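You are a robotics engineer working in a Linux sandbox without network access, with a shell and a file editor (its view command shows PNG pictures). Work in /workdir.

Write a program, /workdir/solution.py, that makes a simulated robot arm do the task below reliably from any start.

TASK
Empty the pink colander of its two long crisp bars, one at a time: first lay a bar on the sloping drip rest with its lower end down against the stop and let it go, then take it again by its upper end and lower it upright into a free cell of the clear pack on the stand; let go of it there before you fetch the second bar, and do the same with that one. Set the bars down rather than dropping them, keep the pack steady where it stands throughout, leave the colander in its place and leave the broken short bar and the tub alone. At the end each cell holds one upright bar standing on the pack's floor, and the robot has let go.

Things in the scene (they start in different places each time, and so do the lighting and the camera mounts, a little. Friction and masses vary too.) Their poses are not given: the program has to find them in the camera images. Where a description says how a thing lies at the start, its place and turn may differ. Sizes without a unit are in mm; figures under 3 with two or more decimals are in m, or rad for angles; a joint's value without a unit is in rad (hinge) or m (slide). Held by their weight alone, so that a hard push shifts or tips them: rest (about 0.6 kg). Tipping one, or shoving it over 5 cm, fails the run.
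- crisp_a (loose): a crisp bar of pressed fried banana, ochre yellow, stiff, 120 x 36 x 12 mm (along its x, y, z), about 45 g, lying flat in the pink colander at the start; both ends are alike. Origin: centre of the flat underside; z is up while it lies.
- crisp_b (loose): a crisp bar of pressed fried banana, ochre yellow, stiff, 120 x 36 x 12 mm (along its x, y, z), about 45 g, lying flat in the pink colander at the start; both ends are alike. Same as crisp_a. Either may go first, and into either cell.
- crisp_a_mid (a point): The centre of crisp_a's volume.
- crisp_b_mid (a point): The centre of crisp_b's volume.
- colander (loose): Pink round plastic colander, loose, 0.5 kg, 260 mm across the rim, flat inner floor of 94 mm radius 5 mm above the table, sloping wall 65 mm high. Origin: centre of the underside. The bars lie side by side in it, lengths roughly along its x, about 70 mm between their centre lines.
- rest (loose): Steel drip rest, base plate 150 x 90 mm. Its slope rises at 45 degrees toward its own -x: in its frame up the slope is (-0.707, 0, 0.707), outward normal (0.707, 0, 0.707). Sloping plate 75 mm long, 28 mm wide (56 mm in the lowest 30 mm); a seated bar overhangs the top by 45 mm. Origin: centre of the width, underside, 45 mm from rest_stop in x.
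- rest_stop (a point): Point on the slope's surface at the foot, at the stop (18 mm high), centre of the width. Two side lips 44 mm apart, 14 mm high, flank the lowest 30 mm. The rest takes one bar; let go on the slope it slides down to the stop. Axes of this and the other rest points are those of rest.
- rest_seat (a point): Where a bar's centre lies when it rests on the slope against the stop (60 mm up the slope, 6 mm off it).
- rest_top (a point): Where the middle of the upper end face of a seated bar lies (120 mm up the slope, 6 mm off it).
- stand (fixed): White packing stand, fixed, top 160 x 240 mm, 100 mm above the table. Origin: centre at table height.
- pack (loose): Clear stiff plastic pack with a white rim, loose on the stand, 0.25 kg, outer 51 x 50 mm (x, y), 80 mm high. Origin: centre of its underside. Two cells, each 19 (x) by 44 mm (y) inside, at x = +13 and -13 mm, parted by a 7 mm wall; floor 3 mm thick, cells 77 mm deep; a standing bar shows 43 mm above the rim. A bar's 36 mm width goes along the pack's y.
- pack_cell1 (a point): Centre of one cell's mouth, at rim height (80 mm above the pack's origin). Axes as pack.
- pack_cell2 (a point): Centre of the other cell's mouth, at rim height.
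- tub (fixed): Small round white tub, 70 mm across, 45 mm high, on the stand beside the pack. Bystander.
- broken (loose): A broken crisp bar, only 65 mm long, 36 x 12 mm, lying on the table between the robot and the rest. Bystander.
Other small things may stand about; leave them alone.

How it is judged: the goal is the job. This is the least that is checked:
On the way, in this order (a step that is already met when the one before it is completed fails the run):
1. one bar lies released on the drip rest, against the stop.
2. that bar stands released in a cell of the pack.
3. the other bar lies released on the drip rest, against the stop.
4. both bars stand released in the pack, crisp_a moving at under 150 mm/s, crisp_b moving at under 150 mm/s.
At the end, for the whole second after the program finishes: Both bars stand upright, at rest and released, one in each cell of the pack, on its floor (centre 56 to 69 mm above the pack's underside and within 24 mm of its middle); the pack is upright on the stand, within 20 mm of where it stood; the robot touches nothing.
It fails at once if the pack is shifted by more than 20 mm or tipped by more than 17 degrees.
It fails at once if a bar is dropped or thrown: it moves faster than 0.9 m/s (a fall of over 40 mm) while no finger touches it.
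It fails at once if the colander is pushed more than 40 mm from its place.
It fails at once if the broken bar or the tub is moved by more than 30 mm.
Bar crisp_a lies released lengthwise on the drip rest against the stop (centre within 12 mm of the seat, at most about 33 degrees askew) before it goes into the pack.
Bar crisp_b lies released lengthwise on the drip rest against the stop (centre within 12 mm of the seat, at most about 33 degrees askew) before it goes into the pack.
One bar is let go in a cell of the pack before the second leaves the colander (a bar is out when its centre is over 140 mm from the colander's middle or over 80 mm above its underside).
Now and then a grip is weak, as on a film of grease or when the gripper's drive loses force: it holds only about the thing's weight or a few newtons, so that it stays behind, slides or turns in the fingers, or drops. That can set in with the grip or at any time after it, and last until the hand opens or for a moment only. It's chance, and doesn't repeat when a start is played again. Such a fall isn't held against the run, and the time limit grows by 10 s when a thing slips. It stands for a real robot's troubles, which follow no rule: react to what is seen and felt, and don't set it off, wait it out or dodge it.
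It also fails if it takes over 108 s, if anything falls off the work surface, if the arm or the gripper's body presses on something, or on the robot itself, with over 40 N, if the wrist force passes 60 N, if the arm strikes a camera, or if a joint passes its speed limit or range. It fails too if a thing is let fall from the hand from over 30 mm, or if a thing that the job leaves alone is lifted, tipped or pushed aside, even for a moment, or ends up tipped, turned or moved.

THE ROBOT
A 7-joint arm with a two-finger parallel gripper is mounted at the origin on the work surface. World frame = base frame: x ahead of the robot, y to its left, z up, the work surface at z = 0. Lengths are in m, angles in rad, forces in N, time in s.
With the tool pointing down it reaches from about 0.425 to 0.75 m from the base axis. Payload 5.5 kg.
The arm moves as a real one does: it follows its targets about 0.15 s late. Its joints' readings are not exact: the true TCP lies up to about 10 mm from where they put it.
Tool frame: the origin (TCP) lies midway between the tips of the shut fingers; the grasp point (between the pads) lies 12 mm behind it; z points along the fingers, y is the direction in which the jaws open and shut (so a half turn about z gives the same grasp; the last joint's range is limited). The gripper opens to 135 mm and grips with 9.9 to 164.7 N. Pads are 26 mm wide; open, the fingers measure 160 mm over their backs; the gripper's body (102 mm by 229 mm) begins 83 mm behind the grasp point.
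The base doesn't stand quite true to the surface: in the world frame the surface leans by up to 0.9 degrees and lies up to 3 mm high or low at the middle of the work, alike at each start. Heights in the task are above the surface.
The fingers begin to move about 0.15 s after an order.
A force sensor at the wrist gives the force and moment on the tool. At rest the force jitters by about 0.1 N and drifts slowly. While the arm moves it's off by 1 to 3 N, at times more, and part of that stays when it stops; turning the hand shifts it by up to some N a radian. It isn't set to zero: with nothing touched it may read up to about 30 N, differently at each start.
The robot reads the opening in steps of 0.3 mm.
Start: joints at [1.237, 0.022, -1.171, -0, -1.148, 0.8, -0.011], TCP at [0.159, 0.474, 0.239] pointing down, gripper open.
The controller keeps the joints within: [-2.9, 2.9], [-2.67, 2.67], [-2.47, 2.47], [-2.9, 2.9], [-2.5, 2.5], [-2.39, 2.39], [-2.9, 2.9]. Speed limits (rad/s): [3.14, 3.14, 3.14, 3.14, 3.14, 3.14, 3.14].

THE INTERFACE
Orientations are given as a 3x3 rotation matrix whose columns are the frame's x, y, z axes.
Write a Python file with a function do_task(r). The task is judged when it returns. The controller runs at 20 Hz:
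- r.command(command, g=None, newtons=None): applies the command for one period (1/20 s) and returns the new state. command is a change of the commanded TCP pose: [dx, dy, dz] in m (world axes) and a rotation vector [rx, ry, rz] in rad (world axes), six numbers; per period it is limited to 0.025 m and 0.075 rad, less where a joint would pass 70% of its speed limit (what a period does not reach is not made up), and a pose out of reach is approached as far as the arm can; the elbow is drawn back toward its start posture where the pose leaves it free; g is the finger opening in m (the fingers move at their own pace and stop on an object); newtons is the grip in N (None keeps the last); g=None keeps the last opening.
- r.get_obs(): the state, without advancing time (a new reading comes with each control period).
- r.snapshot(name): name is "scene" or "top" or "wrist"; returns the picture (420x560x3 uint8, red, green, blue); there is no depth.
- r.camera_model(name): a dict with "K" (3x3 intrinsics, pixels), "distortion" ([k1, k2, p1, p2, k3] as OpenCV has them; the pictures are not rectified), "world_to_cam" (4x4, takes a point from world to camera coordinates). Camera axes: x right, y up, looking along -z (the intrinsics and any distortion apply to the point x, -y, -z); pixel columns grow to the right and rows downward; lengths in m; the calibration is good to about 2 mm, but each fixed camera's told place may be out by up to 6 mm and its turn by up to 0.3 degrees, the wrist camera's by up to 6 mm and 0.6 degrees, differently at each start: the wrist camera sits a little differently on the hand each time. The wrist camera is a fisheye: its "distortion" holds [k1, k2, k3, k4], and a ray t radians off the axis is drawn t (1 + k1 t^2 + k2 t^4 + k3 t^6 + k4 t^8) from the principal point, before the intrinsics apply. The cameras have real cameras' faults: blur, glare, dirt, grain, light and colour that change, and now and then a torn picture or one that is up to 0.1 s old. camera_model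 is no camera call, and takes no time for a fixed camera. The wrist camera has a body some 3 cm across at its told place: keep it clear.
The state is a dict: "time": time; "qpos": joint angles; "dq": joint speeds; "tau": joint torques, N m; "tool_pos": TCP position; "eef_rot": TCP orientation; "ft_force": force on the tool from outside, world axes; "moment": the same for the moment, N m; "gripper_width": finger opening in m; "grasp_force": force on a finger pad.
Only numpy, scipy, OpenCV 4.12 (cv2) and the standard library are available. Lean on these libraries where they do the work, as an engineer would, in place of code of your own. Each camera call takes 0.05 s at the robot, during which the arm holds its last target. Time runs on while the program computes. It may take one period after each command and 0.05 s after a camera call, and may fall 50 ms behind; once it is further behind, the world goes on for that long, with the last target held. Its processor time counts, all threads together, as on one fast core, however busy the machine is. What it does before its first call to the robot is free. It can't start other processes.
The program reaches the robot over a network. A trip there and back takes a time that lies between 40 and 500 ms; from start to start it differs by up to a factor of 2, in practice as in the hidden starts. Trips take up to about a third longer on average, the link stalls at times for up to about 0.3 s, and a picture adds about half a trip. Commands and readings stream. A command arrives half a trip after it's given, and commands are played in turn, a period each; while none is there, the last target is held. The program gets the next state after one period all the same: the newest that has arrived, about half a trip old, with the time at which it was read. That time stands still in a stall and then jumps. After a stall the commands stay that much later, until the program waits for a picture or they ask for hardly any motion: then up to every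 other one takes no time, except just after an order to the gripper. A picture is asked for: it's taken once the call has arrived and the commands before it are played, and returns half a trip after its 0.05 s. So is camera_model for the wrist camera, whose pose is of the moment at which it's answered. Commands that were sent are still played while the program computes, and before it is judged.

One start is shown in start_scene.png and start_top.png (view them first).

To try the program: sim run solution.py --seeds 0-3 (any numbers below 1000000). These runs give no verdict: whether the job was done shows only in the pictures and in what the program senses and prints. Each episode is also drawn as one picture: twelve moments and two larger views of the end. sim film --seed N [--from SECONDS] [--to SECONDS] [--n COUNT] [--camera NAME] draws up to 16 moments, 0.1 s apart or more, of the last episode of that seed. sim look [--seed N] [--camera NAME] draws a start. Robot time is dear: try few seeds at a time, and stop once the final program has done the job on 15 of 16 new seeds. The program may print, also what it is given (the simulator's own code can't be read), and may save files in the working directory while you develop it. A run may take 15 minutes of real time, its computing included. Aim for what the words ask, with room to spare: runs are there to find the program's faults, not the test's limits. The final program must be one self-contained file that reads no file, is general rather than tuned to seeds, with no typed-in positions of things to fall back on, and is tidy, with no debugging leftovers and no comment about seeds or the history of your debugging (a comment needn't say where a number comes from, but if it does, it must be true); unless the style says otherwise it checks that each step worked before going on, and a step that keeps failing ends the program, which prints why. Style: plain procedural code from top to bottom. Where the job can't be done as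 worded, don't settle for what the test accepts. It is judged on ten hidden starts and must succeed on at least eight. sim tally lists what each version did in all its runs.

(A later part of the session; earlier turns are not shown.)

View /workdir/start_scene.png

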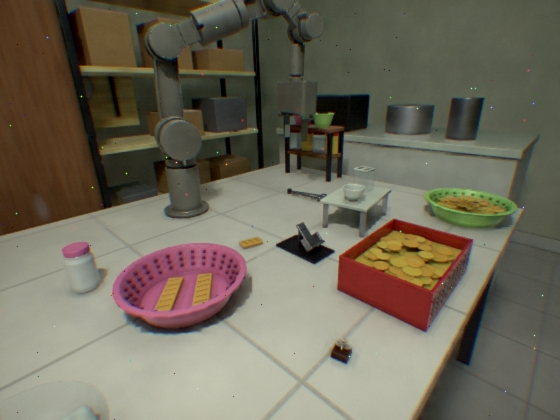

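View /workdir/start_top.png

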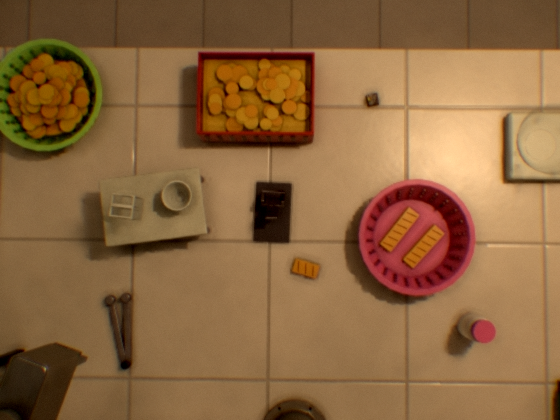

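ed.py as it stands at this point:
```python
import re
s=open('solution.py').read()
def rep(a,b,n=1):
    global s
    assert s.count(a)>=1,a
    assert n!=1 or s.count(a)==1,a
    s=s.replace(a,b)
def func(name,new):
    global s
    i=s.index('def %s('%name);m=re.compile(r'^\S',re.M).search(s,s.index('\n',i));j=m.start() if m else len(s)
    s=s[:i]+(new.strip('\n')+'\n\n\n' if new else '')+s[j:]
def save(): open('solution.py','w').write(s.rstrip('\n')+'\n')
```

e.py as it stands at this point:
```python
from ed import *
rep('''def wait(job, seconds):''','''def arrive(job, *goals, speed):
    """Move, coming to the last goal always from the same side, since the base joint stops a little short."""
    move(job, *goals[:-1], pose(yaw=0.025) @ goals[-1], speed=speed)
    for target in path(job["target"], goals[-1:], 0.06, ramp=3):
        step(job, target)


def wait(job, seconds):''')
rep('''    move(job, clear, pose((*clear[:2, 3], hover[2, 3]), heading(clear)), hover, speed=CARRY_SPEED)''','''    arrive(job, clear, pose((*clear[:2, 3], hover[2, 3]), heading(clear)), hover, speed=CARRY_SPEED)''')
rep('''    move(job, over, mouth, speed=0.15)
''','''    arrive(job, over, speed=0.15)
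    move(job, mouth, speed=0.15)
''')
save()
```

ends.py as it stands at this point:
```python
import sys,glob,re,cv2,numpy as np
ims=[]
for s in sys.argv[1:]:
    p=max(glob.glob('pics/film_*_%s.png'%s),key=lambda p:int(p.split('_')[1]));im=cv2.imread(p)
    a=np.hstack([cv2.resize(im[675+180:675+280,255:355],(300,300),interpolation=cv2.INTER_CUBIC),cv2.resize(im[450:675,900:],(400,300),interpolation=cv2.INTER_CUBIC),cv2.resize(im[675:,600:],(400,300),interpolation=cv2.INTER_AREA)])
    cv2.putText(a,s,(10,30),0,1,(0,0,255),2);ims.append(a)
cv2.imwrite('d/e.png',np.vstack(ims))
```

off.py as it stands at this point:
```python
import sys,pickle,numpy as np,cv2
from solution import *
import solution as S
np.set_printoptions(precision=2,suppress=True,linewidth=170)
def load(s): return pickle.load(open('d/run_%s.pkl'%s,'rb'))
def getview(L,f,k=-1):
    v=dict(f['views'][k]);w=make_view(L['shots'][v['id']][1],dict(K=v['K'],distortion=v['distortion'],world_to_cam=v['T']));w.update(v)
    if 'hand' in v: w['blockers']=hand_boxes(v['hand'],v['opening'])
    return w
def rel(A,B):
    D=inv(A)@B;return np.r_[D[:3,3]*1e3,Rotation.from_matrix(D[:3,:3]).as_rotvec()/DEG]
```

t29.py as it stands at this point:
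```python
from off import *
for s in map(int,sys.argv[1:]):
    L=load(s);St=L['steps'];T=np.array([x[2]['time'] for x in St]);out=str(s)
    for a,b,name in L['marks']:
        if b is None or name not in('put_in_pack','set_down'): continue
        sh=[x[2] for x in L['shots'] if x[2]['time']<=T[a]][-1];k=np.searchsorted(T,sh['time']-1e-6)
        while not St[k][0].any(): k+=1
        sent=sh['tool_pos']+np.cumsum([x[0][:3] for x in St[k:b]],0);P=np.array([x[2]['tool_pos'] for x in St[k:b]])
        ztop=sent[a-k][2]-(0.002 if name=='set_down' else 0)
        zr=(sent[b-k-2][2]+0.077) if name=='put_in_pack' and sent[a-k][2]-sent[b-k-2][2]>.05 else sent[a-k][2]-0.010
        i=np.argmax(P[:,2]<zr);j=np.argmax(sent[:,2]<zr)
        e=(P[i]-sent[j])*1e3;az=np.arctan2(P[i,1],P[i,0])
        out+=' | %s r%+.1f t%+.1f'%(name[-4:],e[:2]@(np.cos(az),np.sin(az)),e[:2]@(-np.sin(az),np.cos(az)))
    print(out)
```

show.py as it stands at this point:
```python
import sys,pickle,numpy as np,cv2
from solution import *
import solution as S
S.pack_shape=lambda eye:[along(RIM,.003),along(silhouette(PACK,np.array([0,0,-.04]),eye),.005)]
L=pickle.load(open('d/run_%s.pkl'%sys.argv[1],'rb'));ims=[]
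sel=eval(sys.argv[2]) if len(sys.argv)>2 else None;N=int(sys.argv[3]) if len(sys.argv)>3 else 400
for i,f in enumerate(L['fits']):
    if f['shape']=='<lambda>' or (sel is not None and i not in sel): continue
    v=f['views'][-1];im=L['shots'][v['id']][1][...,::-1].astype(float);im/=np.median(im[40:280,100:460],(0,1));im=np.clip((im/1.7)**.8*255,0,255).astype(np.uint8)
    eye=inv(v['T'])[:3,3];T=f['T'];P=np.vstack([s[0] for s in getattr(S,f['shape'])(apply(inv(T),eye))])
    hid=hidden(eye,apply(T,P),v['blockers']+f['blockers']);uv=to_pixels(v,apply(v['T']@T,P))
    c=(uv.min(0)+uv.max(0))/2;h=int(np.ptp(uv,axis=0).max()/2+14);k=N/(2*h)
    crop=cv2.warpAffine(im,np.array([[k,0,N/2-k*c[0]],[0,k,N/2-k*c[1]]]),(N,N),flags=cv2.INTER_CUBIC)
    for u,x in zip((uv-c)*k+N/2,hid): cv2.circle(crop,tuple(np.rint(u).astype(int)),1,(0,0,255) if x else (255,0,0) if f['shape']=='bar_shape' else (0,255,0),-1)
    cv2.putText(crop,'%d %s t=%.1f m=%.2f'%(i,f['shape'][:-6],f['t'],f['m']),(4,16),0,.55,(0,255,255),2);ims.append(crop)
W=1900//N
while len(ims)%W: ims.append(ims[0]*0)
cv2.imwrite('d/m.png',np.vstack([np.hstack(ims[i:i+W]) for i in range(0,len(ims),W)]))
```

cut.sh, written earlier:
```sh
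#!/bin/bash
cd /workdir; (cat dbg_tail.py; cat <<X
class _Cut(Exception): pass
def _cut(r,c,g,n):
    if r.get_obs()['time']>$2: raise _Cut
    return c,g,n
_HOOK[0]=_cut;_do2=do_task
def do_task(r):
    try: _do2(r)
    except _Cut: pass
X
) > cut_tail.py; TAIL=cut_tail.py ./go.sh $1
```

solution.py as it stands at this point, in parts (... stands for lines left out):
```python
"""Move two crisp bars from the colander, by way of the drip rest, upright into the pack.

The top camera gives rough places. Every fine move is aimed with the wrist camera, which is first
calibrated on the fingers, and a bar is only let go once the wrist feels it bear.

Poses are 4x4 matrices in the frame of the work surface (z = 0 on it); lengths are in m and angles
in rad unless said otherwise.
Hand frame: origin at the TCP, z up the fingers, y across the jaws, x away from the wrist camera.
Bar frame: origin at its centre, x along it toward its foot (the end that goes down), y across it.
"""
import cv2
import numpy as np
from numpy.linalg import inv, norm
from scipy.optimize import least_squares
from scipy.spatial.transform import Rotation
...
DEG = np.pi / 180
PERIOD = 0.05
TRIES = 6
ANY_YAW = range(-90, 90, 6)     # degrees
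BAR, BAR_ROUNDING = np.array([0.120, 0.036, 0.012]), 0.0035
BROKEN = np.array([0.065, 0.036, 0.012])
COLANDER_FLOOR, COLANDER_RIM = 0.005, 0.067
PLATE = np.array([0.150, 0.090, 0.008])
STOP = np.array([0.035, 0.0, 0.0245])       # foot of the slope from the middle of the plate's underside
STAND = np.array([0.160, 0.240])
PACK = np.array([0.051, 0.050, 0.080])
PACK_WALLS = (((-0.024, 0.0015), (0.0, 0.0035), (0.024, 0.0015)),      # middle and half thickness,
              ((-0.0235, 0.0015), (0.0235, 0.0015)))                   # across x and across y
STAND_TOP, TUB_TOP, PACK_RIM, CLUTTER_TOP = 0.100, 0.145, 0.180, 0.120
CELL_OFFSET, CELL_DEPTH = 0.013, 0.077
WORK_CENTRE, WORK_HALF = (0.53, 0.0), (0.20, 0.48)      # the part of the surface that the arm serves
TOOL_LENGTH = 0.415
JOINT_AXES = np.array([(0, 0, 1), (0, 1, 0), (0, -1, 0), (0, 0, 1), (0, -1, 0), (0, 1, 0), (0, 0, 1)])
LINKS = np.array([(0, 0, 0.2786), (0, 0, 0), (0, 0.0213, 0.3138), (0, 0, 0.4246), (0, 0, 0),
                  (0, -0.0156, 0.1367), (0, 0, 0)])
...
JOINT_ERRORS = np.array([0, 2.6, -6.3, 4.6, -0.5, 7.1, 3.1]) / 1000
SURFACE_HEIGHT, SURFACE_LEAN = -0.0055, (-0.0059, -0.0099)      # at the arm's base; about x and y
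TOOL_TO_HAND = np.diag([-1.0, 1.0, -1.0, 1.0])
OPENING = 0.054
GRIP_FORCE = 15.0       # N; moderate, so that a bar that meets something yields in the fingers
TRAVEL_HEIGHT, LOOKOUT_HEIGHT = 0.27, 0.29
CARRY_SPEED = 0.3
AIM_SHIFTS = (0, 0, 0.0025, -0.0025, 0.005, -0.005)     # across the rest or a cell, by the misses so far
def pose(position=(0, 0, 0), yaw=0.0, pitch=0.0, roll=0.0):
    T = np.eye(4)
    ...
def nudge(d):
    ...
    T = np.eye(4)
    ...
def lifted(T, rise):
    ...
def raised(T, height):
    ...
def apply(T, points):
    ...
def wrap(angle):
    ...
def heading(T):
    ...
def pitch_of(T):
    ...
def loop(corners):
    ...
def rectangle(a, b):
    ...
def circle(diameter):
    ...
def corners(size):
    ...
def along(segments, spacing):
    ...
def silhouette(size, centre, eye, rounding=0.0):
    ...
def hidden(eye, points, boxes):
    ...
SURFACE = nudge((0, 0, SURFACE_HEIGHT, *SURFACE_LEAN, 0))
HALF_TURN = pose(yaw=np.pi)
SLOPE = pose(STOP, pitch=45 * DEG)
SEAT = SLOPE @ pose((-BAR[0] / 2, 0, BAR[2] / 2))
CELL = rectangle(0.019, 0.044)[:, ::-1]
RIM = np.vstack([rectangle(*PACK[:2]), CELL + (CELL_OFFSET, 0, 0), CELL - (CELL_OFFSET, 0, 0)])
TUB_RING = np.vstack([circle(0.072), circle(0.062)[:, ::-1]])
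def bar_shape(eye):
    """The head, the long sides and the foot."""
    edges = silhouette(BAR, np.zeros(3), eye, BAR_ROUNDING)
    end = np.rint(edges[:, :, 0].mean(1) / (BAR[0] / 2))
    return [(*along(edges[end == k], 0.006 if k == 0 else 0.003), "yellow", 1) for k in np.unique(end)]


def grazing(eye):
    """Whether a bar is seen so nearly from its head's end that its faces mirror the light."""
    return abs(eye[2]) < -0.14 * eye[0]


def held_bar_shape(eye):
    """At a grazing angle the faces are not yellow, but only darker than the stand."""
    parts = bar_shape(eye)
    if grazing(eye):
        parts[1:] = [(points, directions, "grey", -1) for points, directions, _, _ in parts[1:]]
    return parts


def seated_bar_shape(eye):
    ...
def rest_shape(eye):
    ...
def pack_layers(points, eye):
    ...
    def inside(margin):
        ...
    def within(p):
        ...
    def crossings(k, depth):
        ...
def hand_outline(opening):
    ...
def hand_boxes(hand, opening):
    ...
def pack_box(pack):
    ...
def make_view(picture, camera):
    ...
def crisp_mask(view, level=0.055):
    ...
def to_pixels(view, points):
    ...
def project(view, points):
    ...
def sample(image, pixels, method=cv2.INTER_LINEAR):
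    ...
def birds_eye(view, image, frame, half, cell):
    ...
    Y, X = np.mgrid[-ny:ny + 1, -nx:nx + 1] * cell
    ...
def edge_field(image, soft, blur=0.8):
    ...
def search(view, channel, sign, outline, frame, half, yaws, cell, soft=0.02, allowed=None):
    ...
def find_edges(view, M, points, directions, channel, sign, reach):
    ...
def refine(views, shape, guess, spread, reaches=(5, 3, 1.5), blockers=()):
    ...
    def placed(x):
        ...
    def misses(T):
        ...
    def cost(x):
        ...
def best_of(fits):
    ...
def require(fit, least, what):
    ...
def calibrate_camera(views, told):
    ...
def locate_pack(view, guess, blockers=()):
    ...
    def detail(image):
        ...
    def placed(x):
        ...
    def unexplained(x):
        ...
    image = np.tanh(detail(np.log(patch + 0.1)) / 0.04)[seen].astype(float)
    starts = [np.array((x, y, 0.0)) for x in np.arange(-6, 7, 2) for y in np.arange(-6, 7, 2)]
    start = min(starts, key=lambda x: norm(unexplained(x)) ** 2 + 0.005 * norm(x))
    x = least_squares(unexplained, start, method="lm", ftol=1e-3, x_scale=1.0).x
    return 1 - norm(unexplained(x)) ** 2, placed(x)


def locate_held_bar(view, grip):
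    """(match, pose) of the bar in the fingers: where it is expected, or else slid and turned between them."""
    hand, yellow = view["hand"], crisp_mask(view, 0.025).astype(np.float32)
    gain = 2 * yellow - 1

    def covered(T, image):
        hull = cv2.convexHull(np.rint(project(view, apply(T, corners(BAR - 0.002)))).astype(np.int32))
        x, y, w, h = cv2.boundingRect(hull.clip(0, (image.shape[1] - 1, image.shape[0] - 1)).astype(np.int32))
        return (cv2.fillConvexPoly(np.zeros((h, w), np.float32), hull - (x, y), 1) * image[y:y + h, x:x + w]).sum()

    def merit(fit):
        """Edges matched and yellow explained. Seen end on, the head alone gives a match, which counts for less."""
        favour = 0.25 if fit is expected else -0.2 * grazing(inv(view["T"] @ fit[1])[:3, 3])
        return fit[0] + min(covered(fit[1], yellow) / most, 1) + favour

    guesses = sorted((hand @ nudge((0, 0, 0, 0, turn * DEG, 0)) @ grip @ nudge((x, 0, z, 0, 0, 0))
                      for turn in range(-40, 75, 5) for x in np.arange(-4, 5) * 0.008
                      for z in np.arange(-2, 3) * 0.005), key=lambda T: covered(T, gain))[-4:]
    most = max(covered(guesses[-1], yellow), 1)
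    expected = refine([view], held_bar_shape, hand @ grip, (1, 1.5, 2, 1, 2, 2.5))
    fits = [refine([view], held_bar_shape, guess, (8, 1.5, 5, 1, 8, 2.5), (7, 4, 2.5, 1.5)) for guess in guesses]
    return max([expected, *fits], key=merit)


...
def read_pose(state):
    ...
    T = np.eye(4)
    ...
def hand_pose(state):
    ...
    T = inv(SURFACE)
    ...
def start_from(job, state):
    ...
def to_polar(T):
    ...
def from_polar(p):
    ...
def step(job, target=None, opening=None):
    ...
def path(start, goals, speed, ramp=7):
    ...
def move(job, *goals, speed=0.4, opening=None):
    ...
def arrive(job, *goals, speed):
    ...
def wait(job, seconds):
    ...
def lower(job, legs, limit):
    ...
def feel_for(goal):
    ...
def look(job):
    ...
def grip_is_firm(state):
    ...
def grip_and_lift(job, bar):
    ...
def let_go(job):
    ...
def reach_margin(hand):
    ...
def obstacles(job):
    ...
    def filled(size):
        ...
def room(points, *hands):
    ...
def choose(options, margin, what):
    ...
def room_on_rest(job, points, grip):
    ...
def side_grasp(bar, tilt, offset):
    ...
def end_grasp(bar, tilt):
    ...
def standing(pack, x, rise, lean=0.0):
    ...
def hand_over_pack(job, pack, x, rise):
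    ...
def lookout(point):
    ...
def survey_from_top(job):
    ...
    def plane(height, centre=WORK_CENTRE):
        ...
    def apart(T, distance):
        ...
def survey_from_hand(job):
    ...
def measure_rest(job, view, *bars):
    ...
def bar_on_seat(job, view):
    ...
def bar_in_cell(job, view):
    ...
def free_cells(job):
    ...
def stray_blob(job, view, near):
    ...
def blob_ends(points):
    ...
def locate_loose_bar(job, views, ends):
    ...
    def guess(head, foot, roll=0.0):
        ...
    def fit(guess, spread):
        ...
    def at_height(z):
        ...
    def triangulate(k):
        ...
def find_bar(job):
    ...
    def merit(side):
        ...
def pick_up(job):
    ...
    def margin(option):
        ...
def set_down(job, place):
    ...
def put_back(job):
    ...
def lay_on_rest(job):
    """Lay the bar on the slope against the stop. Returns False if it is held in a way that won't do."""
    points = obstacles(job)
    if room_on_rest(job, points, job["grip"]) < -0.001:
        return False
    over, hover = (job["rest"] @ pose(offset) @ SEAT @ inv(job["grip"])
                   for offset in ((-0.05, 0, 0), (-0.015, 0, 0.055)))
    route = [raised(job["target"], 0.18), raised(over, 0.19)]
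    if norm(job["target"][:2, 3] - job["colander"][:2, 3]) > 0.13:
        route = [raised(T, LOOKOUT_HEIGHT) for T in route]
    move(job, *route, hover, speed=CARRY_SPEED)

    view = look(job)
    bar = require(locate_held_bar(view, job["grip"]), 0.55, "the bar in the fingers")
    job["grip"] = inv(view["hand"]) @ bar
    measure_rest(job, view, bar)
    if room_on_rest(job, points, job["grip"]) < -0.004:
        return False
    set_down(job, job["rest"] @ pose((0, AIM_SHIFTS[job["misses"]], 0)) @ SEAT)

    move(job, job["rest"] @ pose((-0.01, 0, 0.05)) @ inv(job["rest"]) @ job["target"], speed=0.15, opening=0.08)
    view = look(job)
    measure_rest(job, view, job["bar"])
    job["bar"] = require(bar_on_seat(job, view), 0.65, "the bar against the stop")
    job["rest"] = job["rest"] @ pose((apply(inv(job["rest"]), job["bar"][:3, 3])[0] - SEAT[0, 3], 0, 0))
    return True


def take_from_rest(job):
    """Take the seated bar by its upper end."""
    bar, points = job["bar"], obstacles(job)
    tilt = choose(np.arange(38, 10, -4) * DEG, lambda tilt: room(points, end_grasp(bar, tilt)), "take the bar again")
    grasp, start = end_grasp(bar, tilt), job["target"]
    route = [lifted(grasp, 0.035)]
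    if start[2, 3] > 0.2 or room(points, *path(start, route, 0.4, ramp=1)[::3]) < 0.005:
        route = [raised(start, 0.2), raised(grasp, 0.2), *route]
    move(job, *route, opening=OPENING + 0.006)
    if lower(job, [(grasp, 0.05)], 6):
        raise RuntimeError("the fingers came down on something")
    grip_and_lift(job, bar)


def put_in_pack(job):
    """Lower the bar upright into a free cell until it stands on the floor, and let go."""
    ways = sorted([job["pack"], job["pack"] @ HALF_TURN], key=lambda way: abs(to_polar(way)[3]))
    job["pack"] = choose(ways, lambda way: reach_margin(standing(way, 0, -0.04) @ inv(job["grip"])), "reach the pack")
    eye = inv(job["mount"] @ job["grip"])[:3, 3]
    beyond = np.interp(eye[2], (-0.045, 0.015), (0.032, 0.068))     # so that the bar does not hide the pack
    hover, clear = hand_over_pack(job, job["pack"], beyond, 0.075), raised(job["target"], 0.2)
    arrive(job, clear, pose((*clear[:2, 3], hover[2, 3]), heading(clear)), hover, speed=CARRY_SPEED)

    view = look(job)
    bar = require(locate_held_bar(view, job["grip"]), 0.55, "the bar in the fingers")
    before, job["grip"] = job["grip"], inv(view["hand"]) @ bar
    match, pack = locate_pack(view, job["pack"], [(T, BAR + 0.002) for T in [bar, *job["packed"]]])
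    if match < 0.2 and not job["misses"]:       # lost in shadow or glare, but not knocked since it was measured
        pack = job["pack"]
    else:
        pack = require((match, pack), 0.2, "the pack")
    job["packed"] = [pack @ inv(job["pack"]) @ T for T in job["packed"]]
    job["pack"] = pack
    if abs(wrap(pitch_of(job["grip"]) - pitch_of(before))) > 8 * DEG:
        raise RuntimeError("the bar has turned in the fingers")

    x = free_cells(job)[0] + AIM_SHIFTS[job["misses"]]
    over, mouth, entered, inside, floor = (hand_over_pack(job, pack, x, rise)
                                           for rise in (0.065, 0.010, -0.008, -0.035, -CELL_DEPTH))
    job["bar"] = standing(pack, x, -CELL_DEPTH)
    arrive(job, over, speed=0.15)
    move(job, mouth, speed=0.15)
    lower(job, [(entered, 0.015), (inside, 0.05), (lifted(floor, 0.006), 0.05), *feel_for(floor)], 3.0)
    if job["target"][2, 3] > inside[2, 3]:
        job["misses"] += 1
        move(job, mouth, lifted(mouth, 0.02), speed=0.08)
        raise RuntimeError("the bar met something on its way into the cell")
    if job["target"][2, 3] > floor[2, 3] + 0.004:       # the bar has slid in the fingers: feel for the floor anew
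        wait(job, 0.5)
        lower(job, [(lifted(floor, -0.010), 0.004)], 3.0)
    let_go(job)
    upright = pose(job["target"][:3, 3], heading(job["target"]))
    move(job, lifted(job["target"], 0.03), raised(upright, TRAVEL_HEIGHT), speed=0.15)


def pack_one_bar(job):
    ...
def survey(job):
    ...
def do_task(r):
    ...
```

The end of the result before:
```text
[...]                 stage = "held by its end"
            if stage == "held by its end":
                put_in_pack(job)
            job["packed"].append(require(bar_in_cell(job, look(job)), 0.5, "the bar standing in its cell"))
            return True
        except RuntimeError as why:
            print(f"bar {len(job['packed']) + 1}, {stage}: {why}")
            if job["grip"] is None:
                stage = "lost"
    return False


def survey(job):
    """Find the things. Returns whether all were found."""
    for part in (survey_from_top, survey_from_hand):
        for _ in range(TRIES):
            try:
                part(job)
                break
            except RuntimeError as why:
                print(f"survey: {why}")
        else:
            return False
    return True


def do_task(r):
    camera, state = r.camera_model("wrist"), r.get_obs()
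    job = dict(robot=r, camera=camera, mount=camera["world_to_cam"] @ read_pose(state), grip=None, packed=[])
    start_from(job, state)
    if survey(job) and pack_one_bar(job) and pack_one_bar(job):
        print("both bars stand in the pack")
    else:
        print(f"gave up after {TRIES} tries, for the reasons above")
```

```bash
cd /workdir && cat > e.py <<'X'
from ed import *
rep('''calibrated on the fingers, and a bar is only let go once the wrist feels it bear.
''','''calibrated on the fingers, and a bar is lowered by feel before it is let go. The rest is known by
its base plate alone: of its two possible turns, the one whose slope rises toward -x is taken.
''')
save()
X
python3 e.py; cp solution.py sol_v9.py; sim run solution.py --seeds 128-131 | grep -v drawn; python3 ends.py 128 129 130 131
```

View /workdir/d/e.png

```text
seed 128: ran (70.78 s, 2.38 s of it while the program computed)
  peaks (forces smoothed over 0.04 s; joint_speed as a share of its limit): {'wrist_N': 16.71, 'joint_speed': 0.58}
  printed:
    both bars stand in the pack
seed 129: ran (83.06 s, 2.33 s of it while the program computed)
  peaks (forces smoothed over 0.04 s; joint_speed as a share of its limit): {'wrist_N': 21.46, 'joint_speed': 0.51}
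  printed:
    both bars stand in the pack
seed 130: ran (74.42 s, 2.44 s of it while the program computed)
  peaks (forces smoothed over 0.04 s; joint_speed as a share of its limit): {'wrist_N': 23.43, 'joint_speed': 0.55}
  printed:
    both bars stand in the pack
seed 131: ran (71.61 s, 2.42 s of it while the program computed)
  peaks (forces smoothed over 0.04 s; joint_speed as a share of its limit): {'wrist_N': 18.03, 'joint_speed': 0.59}
  printed:
    both bars stand in the pack
4 run
```

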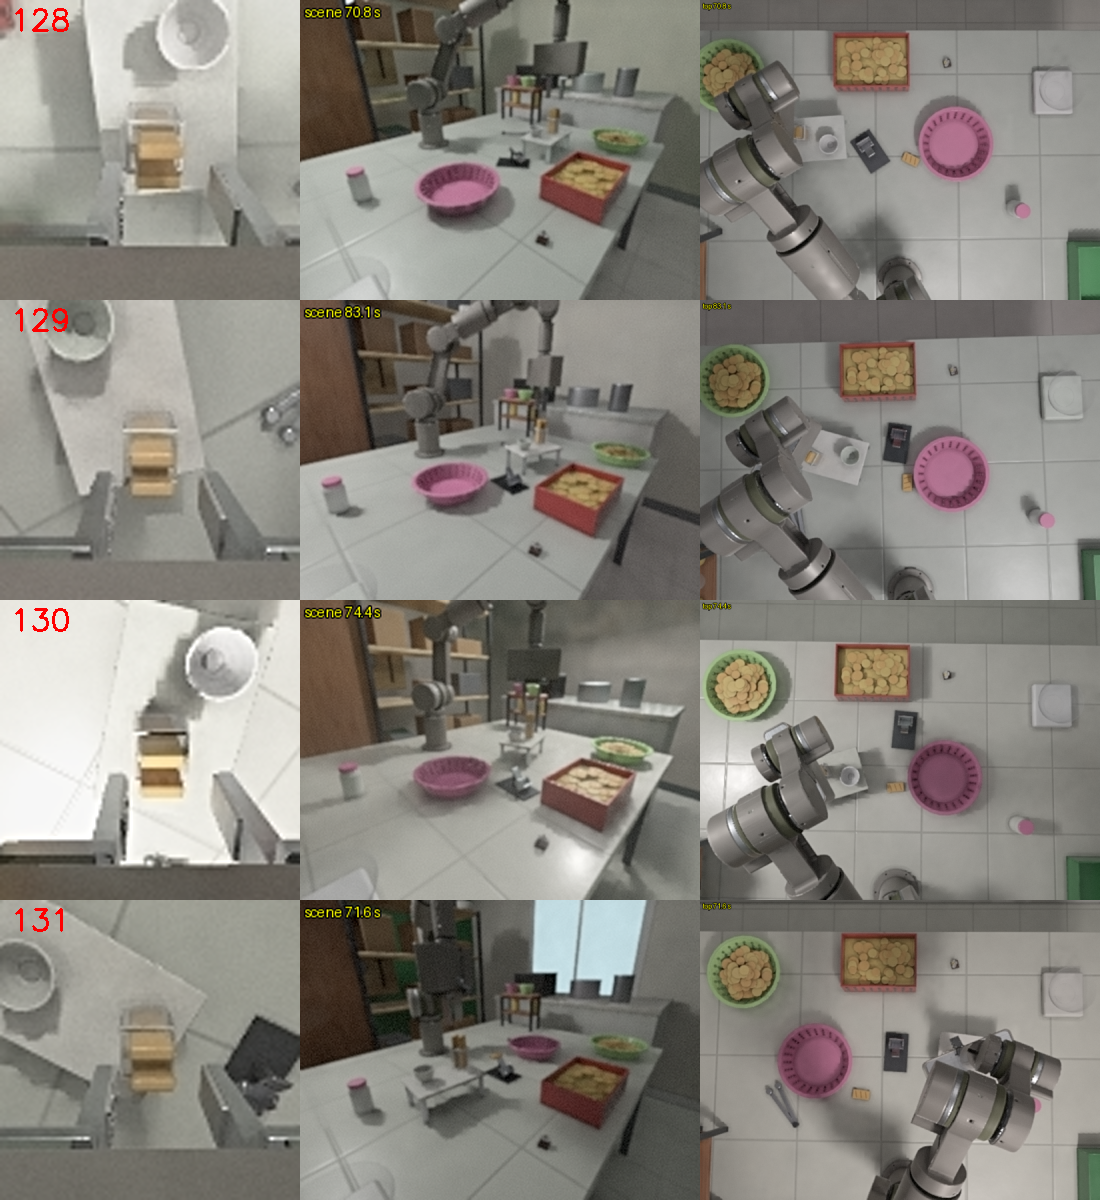

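```bash
cd /workdir && sim run solution.py --seeds 132-135 | grep -v drawn; python3 ends.py 132 133 134 135
```

View /workdir/d/e.png

```text
seed 132: ran (72.77 s, 2.42 s of it while the program computed)
  peaks (forces smoothed over 0.04 s; joint_speed as a share of its limit): {'wrist_N': 9.42, 'joint_speed': 0.5}
  printed:
    both bars stand in the pack
seed 133: ran (74.28 s, 2.36 s of it while the program computed)
  peaks (forces smoothed over 0.04 s; joint_speed as a share of its limit): {'wrist_N': 26.29, 'joint_speed': 0.55}
  printed:
    both bars stand in the pack
seed 134: ran (94.94 s, 3.8 s of it while the program computed)
  peaks (forces smoothed over 0.04 s; joint_speed as a share of its limit): {'wrist_N': 23.21, 'joint_speed': 0.57}
  printed:
    bar 2, held by its end: the bar met something on its way into the cell
    bar 2, held by its end: the bar met something on its way into the cell
    bar 2, held by its end: the bar met something on its way into the cell
    bar 2, held by its end: the bar met something on its way into the cell
    bar 2, held by its end: the bar has turned in the fingers
    bar 2, held by its end: the bar has turned in the fingers
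    gave up after 6 tries, for the reasons above
seed 135: ran (79.27 s, 2.57 s of it while the program computed)
  peaks (forces smoothed over 0.04 s; joint_speed as a share of its limit): {'wrist_N': 13.47, 'joint_speed': 0.51}
  printed:
    bar 1, held by its middle: the bar met something before it was down
    both bars stand in the pack
4 run
```

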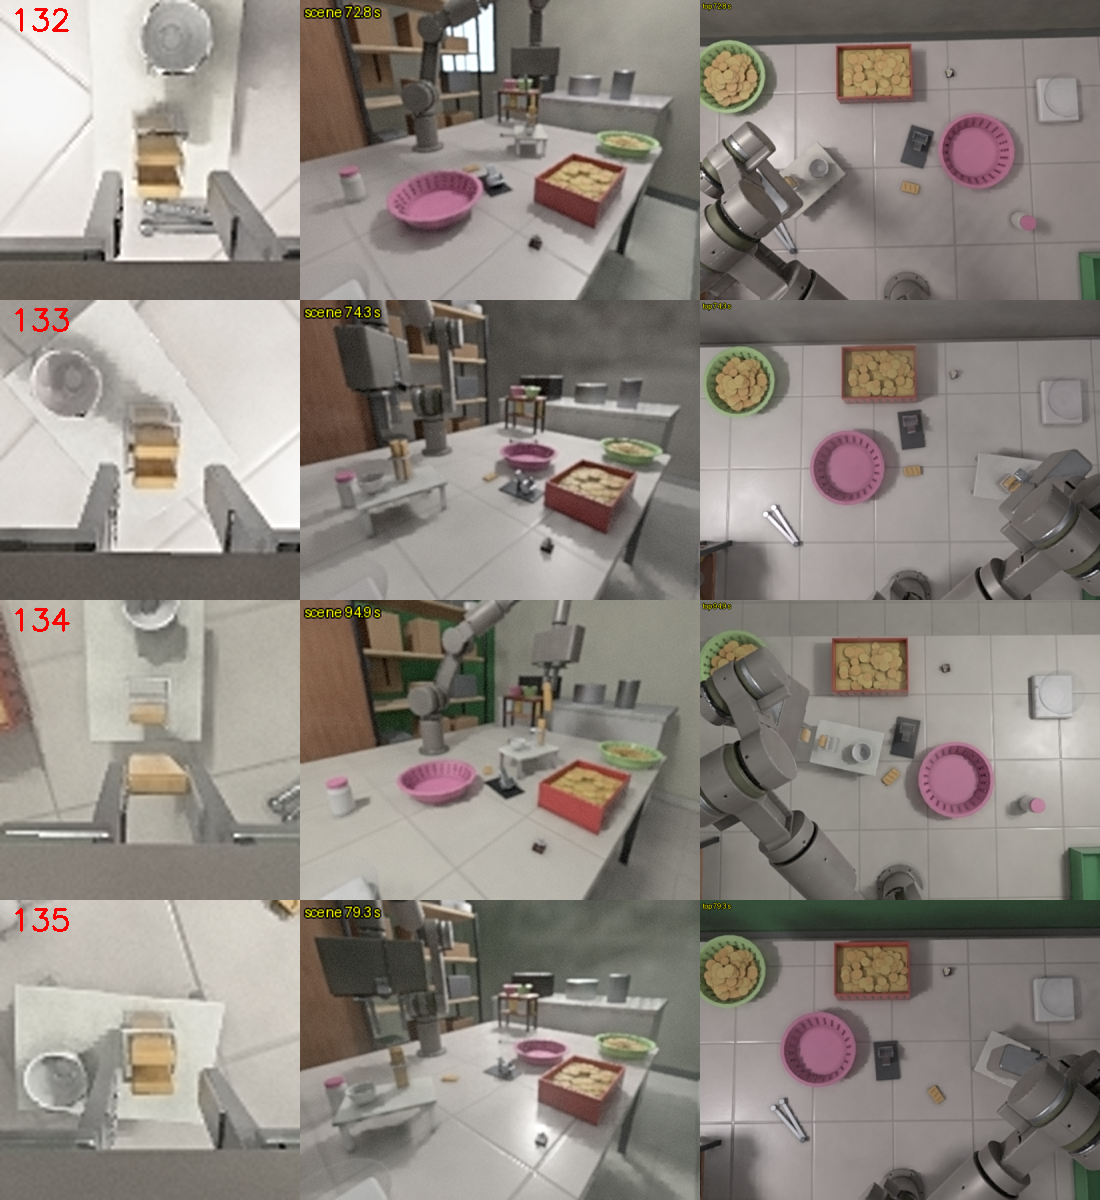

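```bash
cd /workdir && ./cut.sh 134 82; cat > t24.py <<'X'
from off import *
ims=[]
for s in sys.argv[1:]:
  L=load(s);T=sorted({f['t'] for f in L['fits'] if f['by']=='pack'}&{f['t'] for f in L['fits'] if f['by']=='locate_held_bar'})
  for t in T[:6]:
    fs=[f for f in L['fits'] if f['by']=='locate_held_bar' and f['t']==t];v=getview(L,fs[0]);c=project(v,fs[0]['guess'][:3,3])
    print(s,'%.1f'%t,[('%.2f z%.0f'%(f['m'],inv(v['T']@f['T'])[2,3]*1e3)) for f in fs],'prior z%.0f'%(inv(v['T']@fs[0]['guess'])[2,3]*1e3))
    M=np.array([[4,0,160-4*c[0]],[0,4,200-4*c[1]]]);W=lambda a:cv2.warpAffine(a,M,(320,320),flags=cv2.INTER_CUBIC)
    a=W(np.clip(v['colour'][...,::-1]*150,0,255).astype(np.uint8));b=a.copy()
    P=np.vstack([x[0] for x in bar_shape(inv(v['T']@fs[0]['T'])[:3,3])])
    for u in (project(v,apply(fs[0]['T'],P))-c)*4+(160,200): cv2.circle(b,tuple(np.rint(u).astype(int)),1,(255,0,0),-1)
    ims.append(np.vstack([b,W(np.dstack([np.clip(v['grey']*150,0,255).astype(np.uint8)]*3)),W(np.dstack([np.clip(v['yellow']*800+60,0,255).astype(np.uint8)]*3))]))
cv2.imwrite('d/m.png',np.hstack(ims))
X
python3 t24.py 134
```

View /workdir/d/m.png

```text
seed 134: ran (72.74 s, 2.41 s of it while the program computed)
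  peaks (forces smoothed over 0.04 s; joint_speed as a share of its limit): {'wrist_N': 16.32, 'joint_speed': 0.57}
  printed:
      0.5 survey_from_top colander 0.90 rest 0.94 tub 0.60 two bars 0.94 two bars 0.93
      7.5 survey_from_hand fingers 0.91 pack 1.27 rest 0.98 rest [570.3 -26.9] -11 pack [535.2 240.1]
     13.4 pick_up [room 8 tilt 22 off 45] bar 1.00
     20.4 lay_on_rest d[ 0.2  0.7 -0.3 -0.1  0.4  0.4] held 0.92 <touch +0.5> seat[-0.1  1.7 -0.   0.3] rest[571.5 -27.8] bar agai 1.00
     27.2 take_from_rest [room 13 tilt 26]
     39.8 put_in_pack d[ 0.   0.  -0.   0.  -0.4  0.3] held 0.67 pack 0.69 <touch +0.3> pack [534.5 239.2]
     46.9 pick_up bar stan 1.00 [room 12 tilt 22 off 0] bar 0.72
     53.8 lay_on_rest d[ 0.9  0.4  0.6 -0.1  0.2 -0. ] held 0.95 <touch +1.5> seat[ 0.4  0.4 -0.  -0. ] rest[572.2 -28.3] bar agai 1.00
     58.0 take_from_rest [room 13 tilt 26]
     70.8 put_in_pack d[-0.1 -0.  -0.5 -0.1  1.3  0.1] held 0.57 pack 0.51 <touch -0.2> pack [534.4 238.6]
     71.3 both bars stand in the pack
     71.3 bar stan 1.00
seed 134 drawn, picture: /workdir/pics/film_77_134.png
134 30.7 ['0.67 z-23', '0.72 z-8', '0.66 z-22', '0.95 z-7', '0.93 z-4'] prior z-25
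134 61.5 ['0.57 z-31', '0.78 z-21', '0.73 z-16', '0.74 z-16', '0.64 z-16'] prior z-26
```

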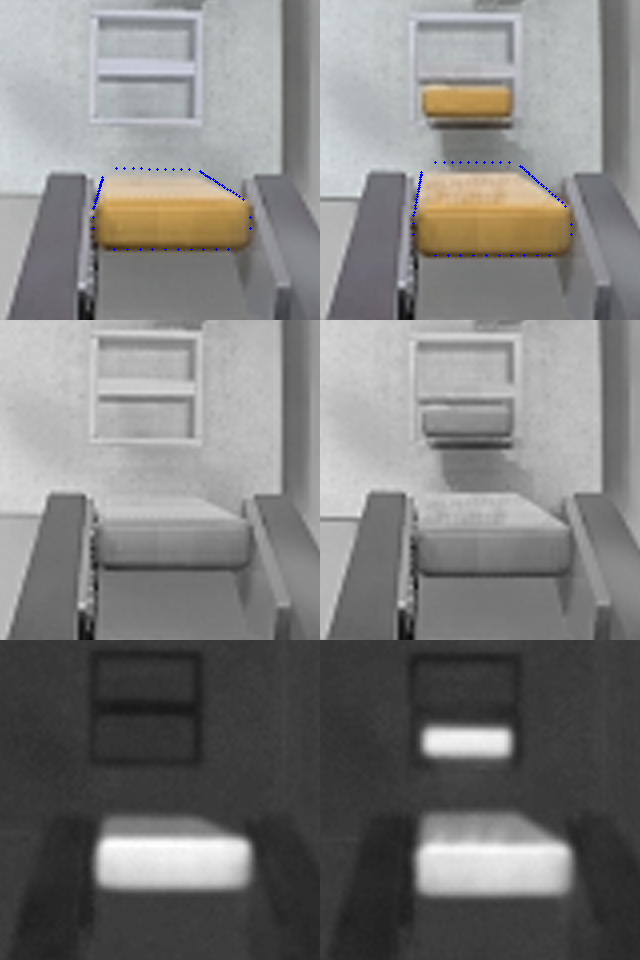

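```bash
cd /workdir && cat > e.py <<'X'
from ed import *
func('held_bar_shape','''def head_shape(eye):
    """The head's end alone."""
    edges = silhouette(np.array([0.009, *BAR[1:]]), np.array([0.0045 - BAR[0] / 2, 0, 0]), eye, BAR_ROUNDING)
    return [(*along(edges, 0.002), "yellow", 1)]
''')
rep('''    expected = refine([view], held_bar_shape, hand @ grip, (1, 1.5, 2, 1, 2, 2.5))
    fits = [refine([view], held_bar_shape, guess,''','''    if grazing(view, hand @ grip):
        expected = refine([view], head_shape, hand @ grip, (1, 1.5, 2, 1, 0.01, 0.01))
    else:
        expected = refine([view], bar_shape, hand @ grip, (1, 1.5, 2, 1, 2, 2.5))
    fits = [refine([view], bar_shape, guess,''')
rep('''-0.2 * grazing(inv(view["T"] @ fit[1])[:3, 3])''','''-0.2 * grazing(view, fit[1])''')
rep('''def grazing(eye):
    """Whether a bar is seen so nearly from its head's end that its faces mirror the light."""
    return abs(eye[2]) < -0.14 * eye[0]


''','')
rep('''def locate_held_bar(view, grip):''','''def grazing(view, bar):
    """Whether the bar is seen so nearly from its head's end that its faces mirror the light and show no colour."""
    x, _, z = inv(view["T"] @ bar)[:3, 3]
    return abs(z) < -0.14 * x


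def locate_held_bar(view, grip):''')
save()
X
python3 e.py; awk 'length>120{print FILENAME": "FNR": "length}' solution.py; cat > t30.py <<'X'
from off import *
ims=[]
for s in (134,104,103,9,114,12,10,126,125,7,26):
    L=load(s);T=sorted({f['t'] for f in L['fits'] if f['by']=='pack'}&{f['t'] for f in L['fits'] if f['by']=='locate_held_bar'})
    for t in T[:1 if s==114 else 2]:
        f=[f for f in L['fits'] if f['by']=='locate_held_bar' and f['t']==t][0];v=getview(L,f);g=f['guess']
        foot=lambda B:(apply(inv(g)@B,(.06,0,0))-(.06,0,0))*1e3
        m,B=locate_held_bar(v,inv(v['hand'])@g);mh,H=refine([v],head_shape,g,(1,1.5,2,1,.01,.01))
        print(s,'z%.0f'%(inv(v['T']@g)[2,3]*1e3),'old %.2f'%f['m'],foot(f['T']),'new %.2f'%m,foot(B),'head only %.2f'%mh,foot(H))
        if grazing(v,g):
            c=project(v,g[:3,3]);M=np.array([[5,0,160-5*c[0]],[0,5,140-5*c[1]]]);b=cv2.warpAffine(np.clip(v['colour'][...,::-1]*150,0,255).astype(np.uint8),M,(320,300),flags=cv2.INTER_CUBIC)
            P=np.vstack([x[0] for x in bar_shape(inv(v['T']@B)[:3,3])])
            for u in (project(v,apply(B,P))-c)*5+(160,140): cv2.circle(b,tuple(np.rint(u).astype(int)),1,(255,0,0),-1)
            ims.append(b)
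cv2.imwrite('d/m.png',np.hstack(ims))
X
python3 t30.py
```

View /workdir/d/m.png

```text
134 z-25 old 0.67 [0.   0.29 0.4 ] new 1.00 [ 0.22  0.28 -0.18] head only 1.00 [ 0.22  0.28 -0.18]
134 z-26 old 0.57 [-0.11  0.04 -1.83] new 1.00 [0.11 0.41 0.98] head only 1.00 [0.11 0.41 0.98]
104 z13 old 0.90 [-0.09  1.89  2.05] new 0.62 [ 0.17 -0.03  0.98] head only 0.62 [ 0.17 -0.03  0.98]
104 z13 old 0.83 [-0.13  1.09  1.62] new 1.00 [ 0.12 -0.06  1.32] head only 1.00 [ 0.12 -0.06  1.32]
103 z15 old 1.00 [ 0.04 -0.03  2.06] new 0.97 [0.14 0.43 1.17] head only 0.97 [0.14 0.43 1.17]
103 z-16 old 0.90 [-0.   -0.78  2.21] new 0.84 [0.14 0.61 1.36] head only 0.84 [0.14 0.61 1.36]
9 z-45 old 0.91 [ 0.   -1.1   1.37] new 0.91 [ 0.   -1.1   1.37] head only 0.53 [-0.03  0.    0.7 ]
9 z-45 old 0.94 [ 0.03 -1.04  1.55] new 0.94 [ 0.03 -1.04  1.55] head only 0.47 [-0.03  0.42  0.64]
114 z-61 old 0.82 [0.02 0.3  1.72] new 0.82 [0.02 0.3  1.72] head only 0.47 [ 0.01 -0.06  0.19]
12 z-57 old 0.99 [ 0.08 -0.73  0.85] new 0.99 [ 0.08 -0.73  0.85] head only 0.59 [0.04 0.07 0.54]
12 z-58 old 0.91 [ 0.01 -0.88  1.64] new 0.91 [ 0.01 -0.88  1.64] head only 0.53 [-0.03  0.27  0.76]
10 z-62 old 1.00 [0.34 0.28 1.05] new 1.00 [0.34 0.28 1.05] head only 0.59 [0.05 0.24 0.88]
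10 z-62 old 1.00 [0.34 0.04 1.12] new 1.00 [0.34 0.04 1.12] head only 0.65 [0.03 0.27 1.09]
126 z-76 old 0.93 [ 0.07 -1.31  0.91] new 0.93 [ 0.07 -1.31  0.91] head only 0.53 [-0.03  0.42  0.67]
126 z-76 old 0.83 [ 0.06 -0.82  1.19] new 0.83 [ 0.06 -0.82  1.19] head only 0.50 [-0.04  0.38  0.52]
125 z-73 old 0.90 [-0.09 -0.88  0.5 ] new 0.90 [-0.09 -0.88  0.5 ] head only 0.50 [-0.05  0.04  0.69]
125 z-73 old 0.91 [-0.06  0.89  1.85] new 0.91 [-0.06  0.89  1.85] head only 0.50 [-0.03  0.18  0.65]
7 z-73 old 0.80 [ 0.04 -1.83  1.43] new 0.80 [ 0.04 -1.83  1.43] head only 0.50 [-0.04  0.22  0.48]
7 z-73 old 0.87 [ 0.05 -1.03  1.63] new 0.87 [ 0.05 -1.03  1.63] head only 0.50 [-0.04  0.08  0.48]
26 z-78 old 0.96 [-0.04  0.24  1.48] new 0.96 [-0.04  0.24  1.48] head only 0.50 [-0.1  -0.06  1.18]
26 z-78 old 0.97 [0.07 0.7  1.55] new 0.97 [0.07 0.7  1.55] head only 0.56 [-0.06  0.01  1.03]
```

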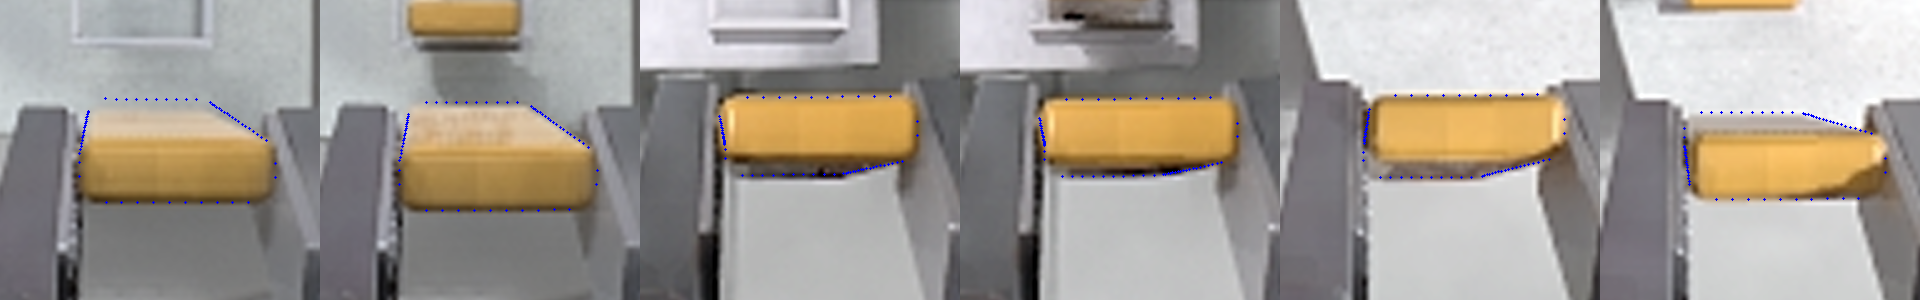

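```bash
cd /workdir && cat > e.py <<'X'
from ed import *
rep('0.55, "the bar in the fingers"','0.4, "the bar in the fingers"',2)
rep('''    """Take the seated bar by its upper end."""
    bar, points = job["bar"], obstacles(job)
    tilt = choose(np.arange(38, 10, -4) * DEG, lambda tilt: room(points, end_grasp(bar, tilt)), "take the bar again")
''','''    """Take the seated bar by its upper end, by preference leaning so far that the camera sees its face."""
    bar, points = job["bar"], obstacles(job)
    tilt = choose(np.arange(38, 10, -4) * DEG,
                  lambda tilt: room(points, end_grasp(bar, tilt)) * (2 if tilt > 28 * DEG else 1), "take the bar again")
''')
save()
X
python3 e.py; awk 'length>120{print FILENAME": "FNR": "length}' solution.py; ./cut.sh 135 31; python3 t29.py 135; python3 show.py 135 "[i for i,f in enumerate(L['fits']) if f['by'] in('measure_rest',) or f['by']=='locate_held_bar' and f['spread'][0]==1][:5]" 380
```

View /workdir/d/m.png

```text
seed 135: ran (32.53 s, 1.77 s of it while the program computed)
  peaks (forces smoothed over 0.04 s; joint_speed as a share of its limit): {'wrist_N': 11.51, 'joint_speed': 0.38}
  printed:
      0.6 survey_from_top colander 0.89 rest 0.94 tub 0.67 two bars 0.94 two bars 0.93
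     10.5 survey_from_hand fingers 0.97 pack 1.12 rest 1.00 rest [489.8  53.7] 5 pack [ 450.2 -358.5]
     16.4 pick_up [room 12 tilt 22 off 0] bar 0.89
     20.7 lay_on_rest d[ 0.6  0.3  1.   0.1 -0.1 -0.1] held 0.93 <touch +17.0>
     20.7 bar 1, held by its middle: the bar met something before it was down
     27.6 lay_on_rest d[ 0.1  0.2 -0.2  0.1  0.1  0.1] held 0.94 <touch +1.2> seat[ 0.2 -0.9  0.   0.1] rest[490.7  52.9] bar agai 0.97
     31.1 take_from_rest [room 56 tilt 30]
seed 135 drawn, picture: /workdir/pics/film_78_135.png
135 | down r-15.5 t+5.9 | down r+0.3 t+0.7
```

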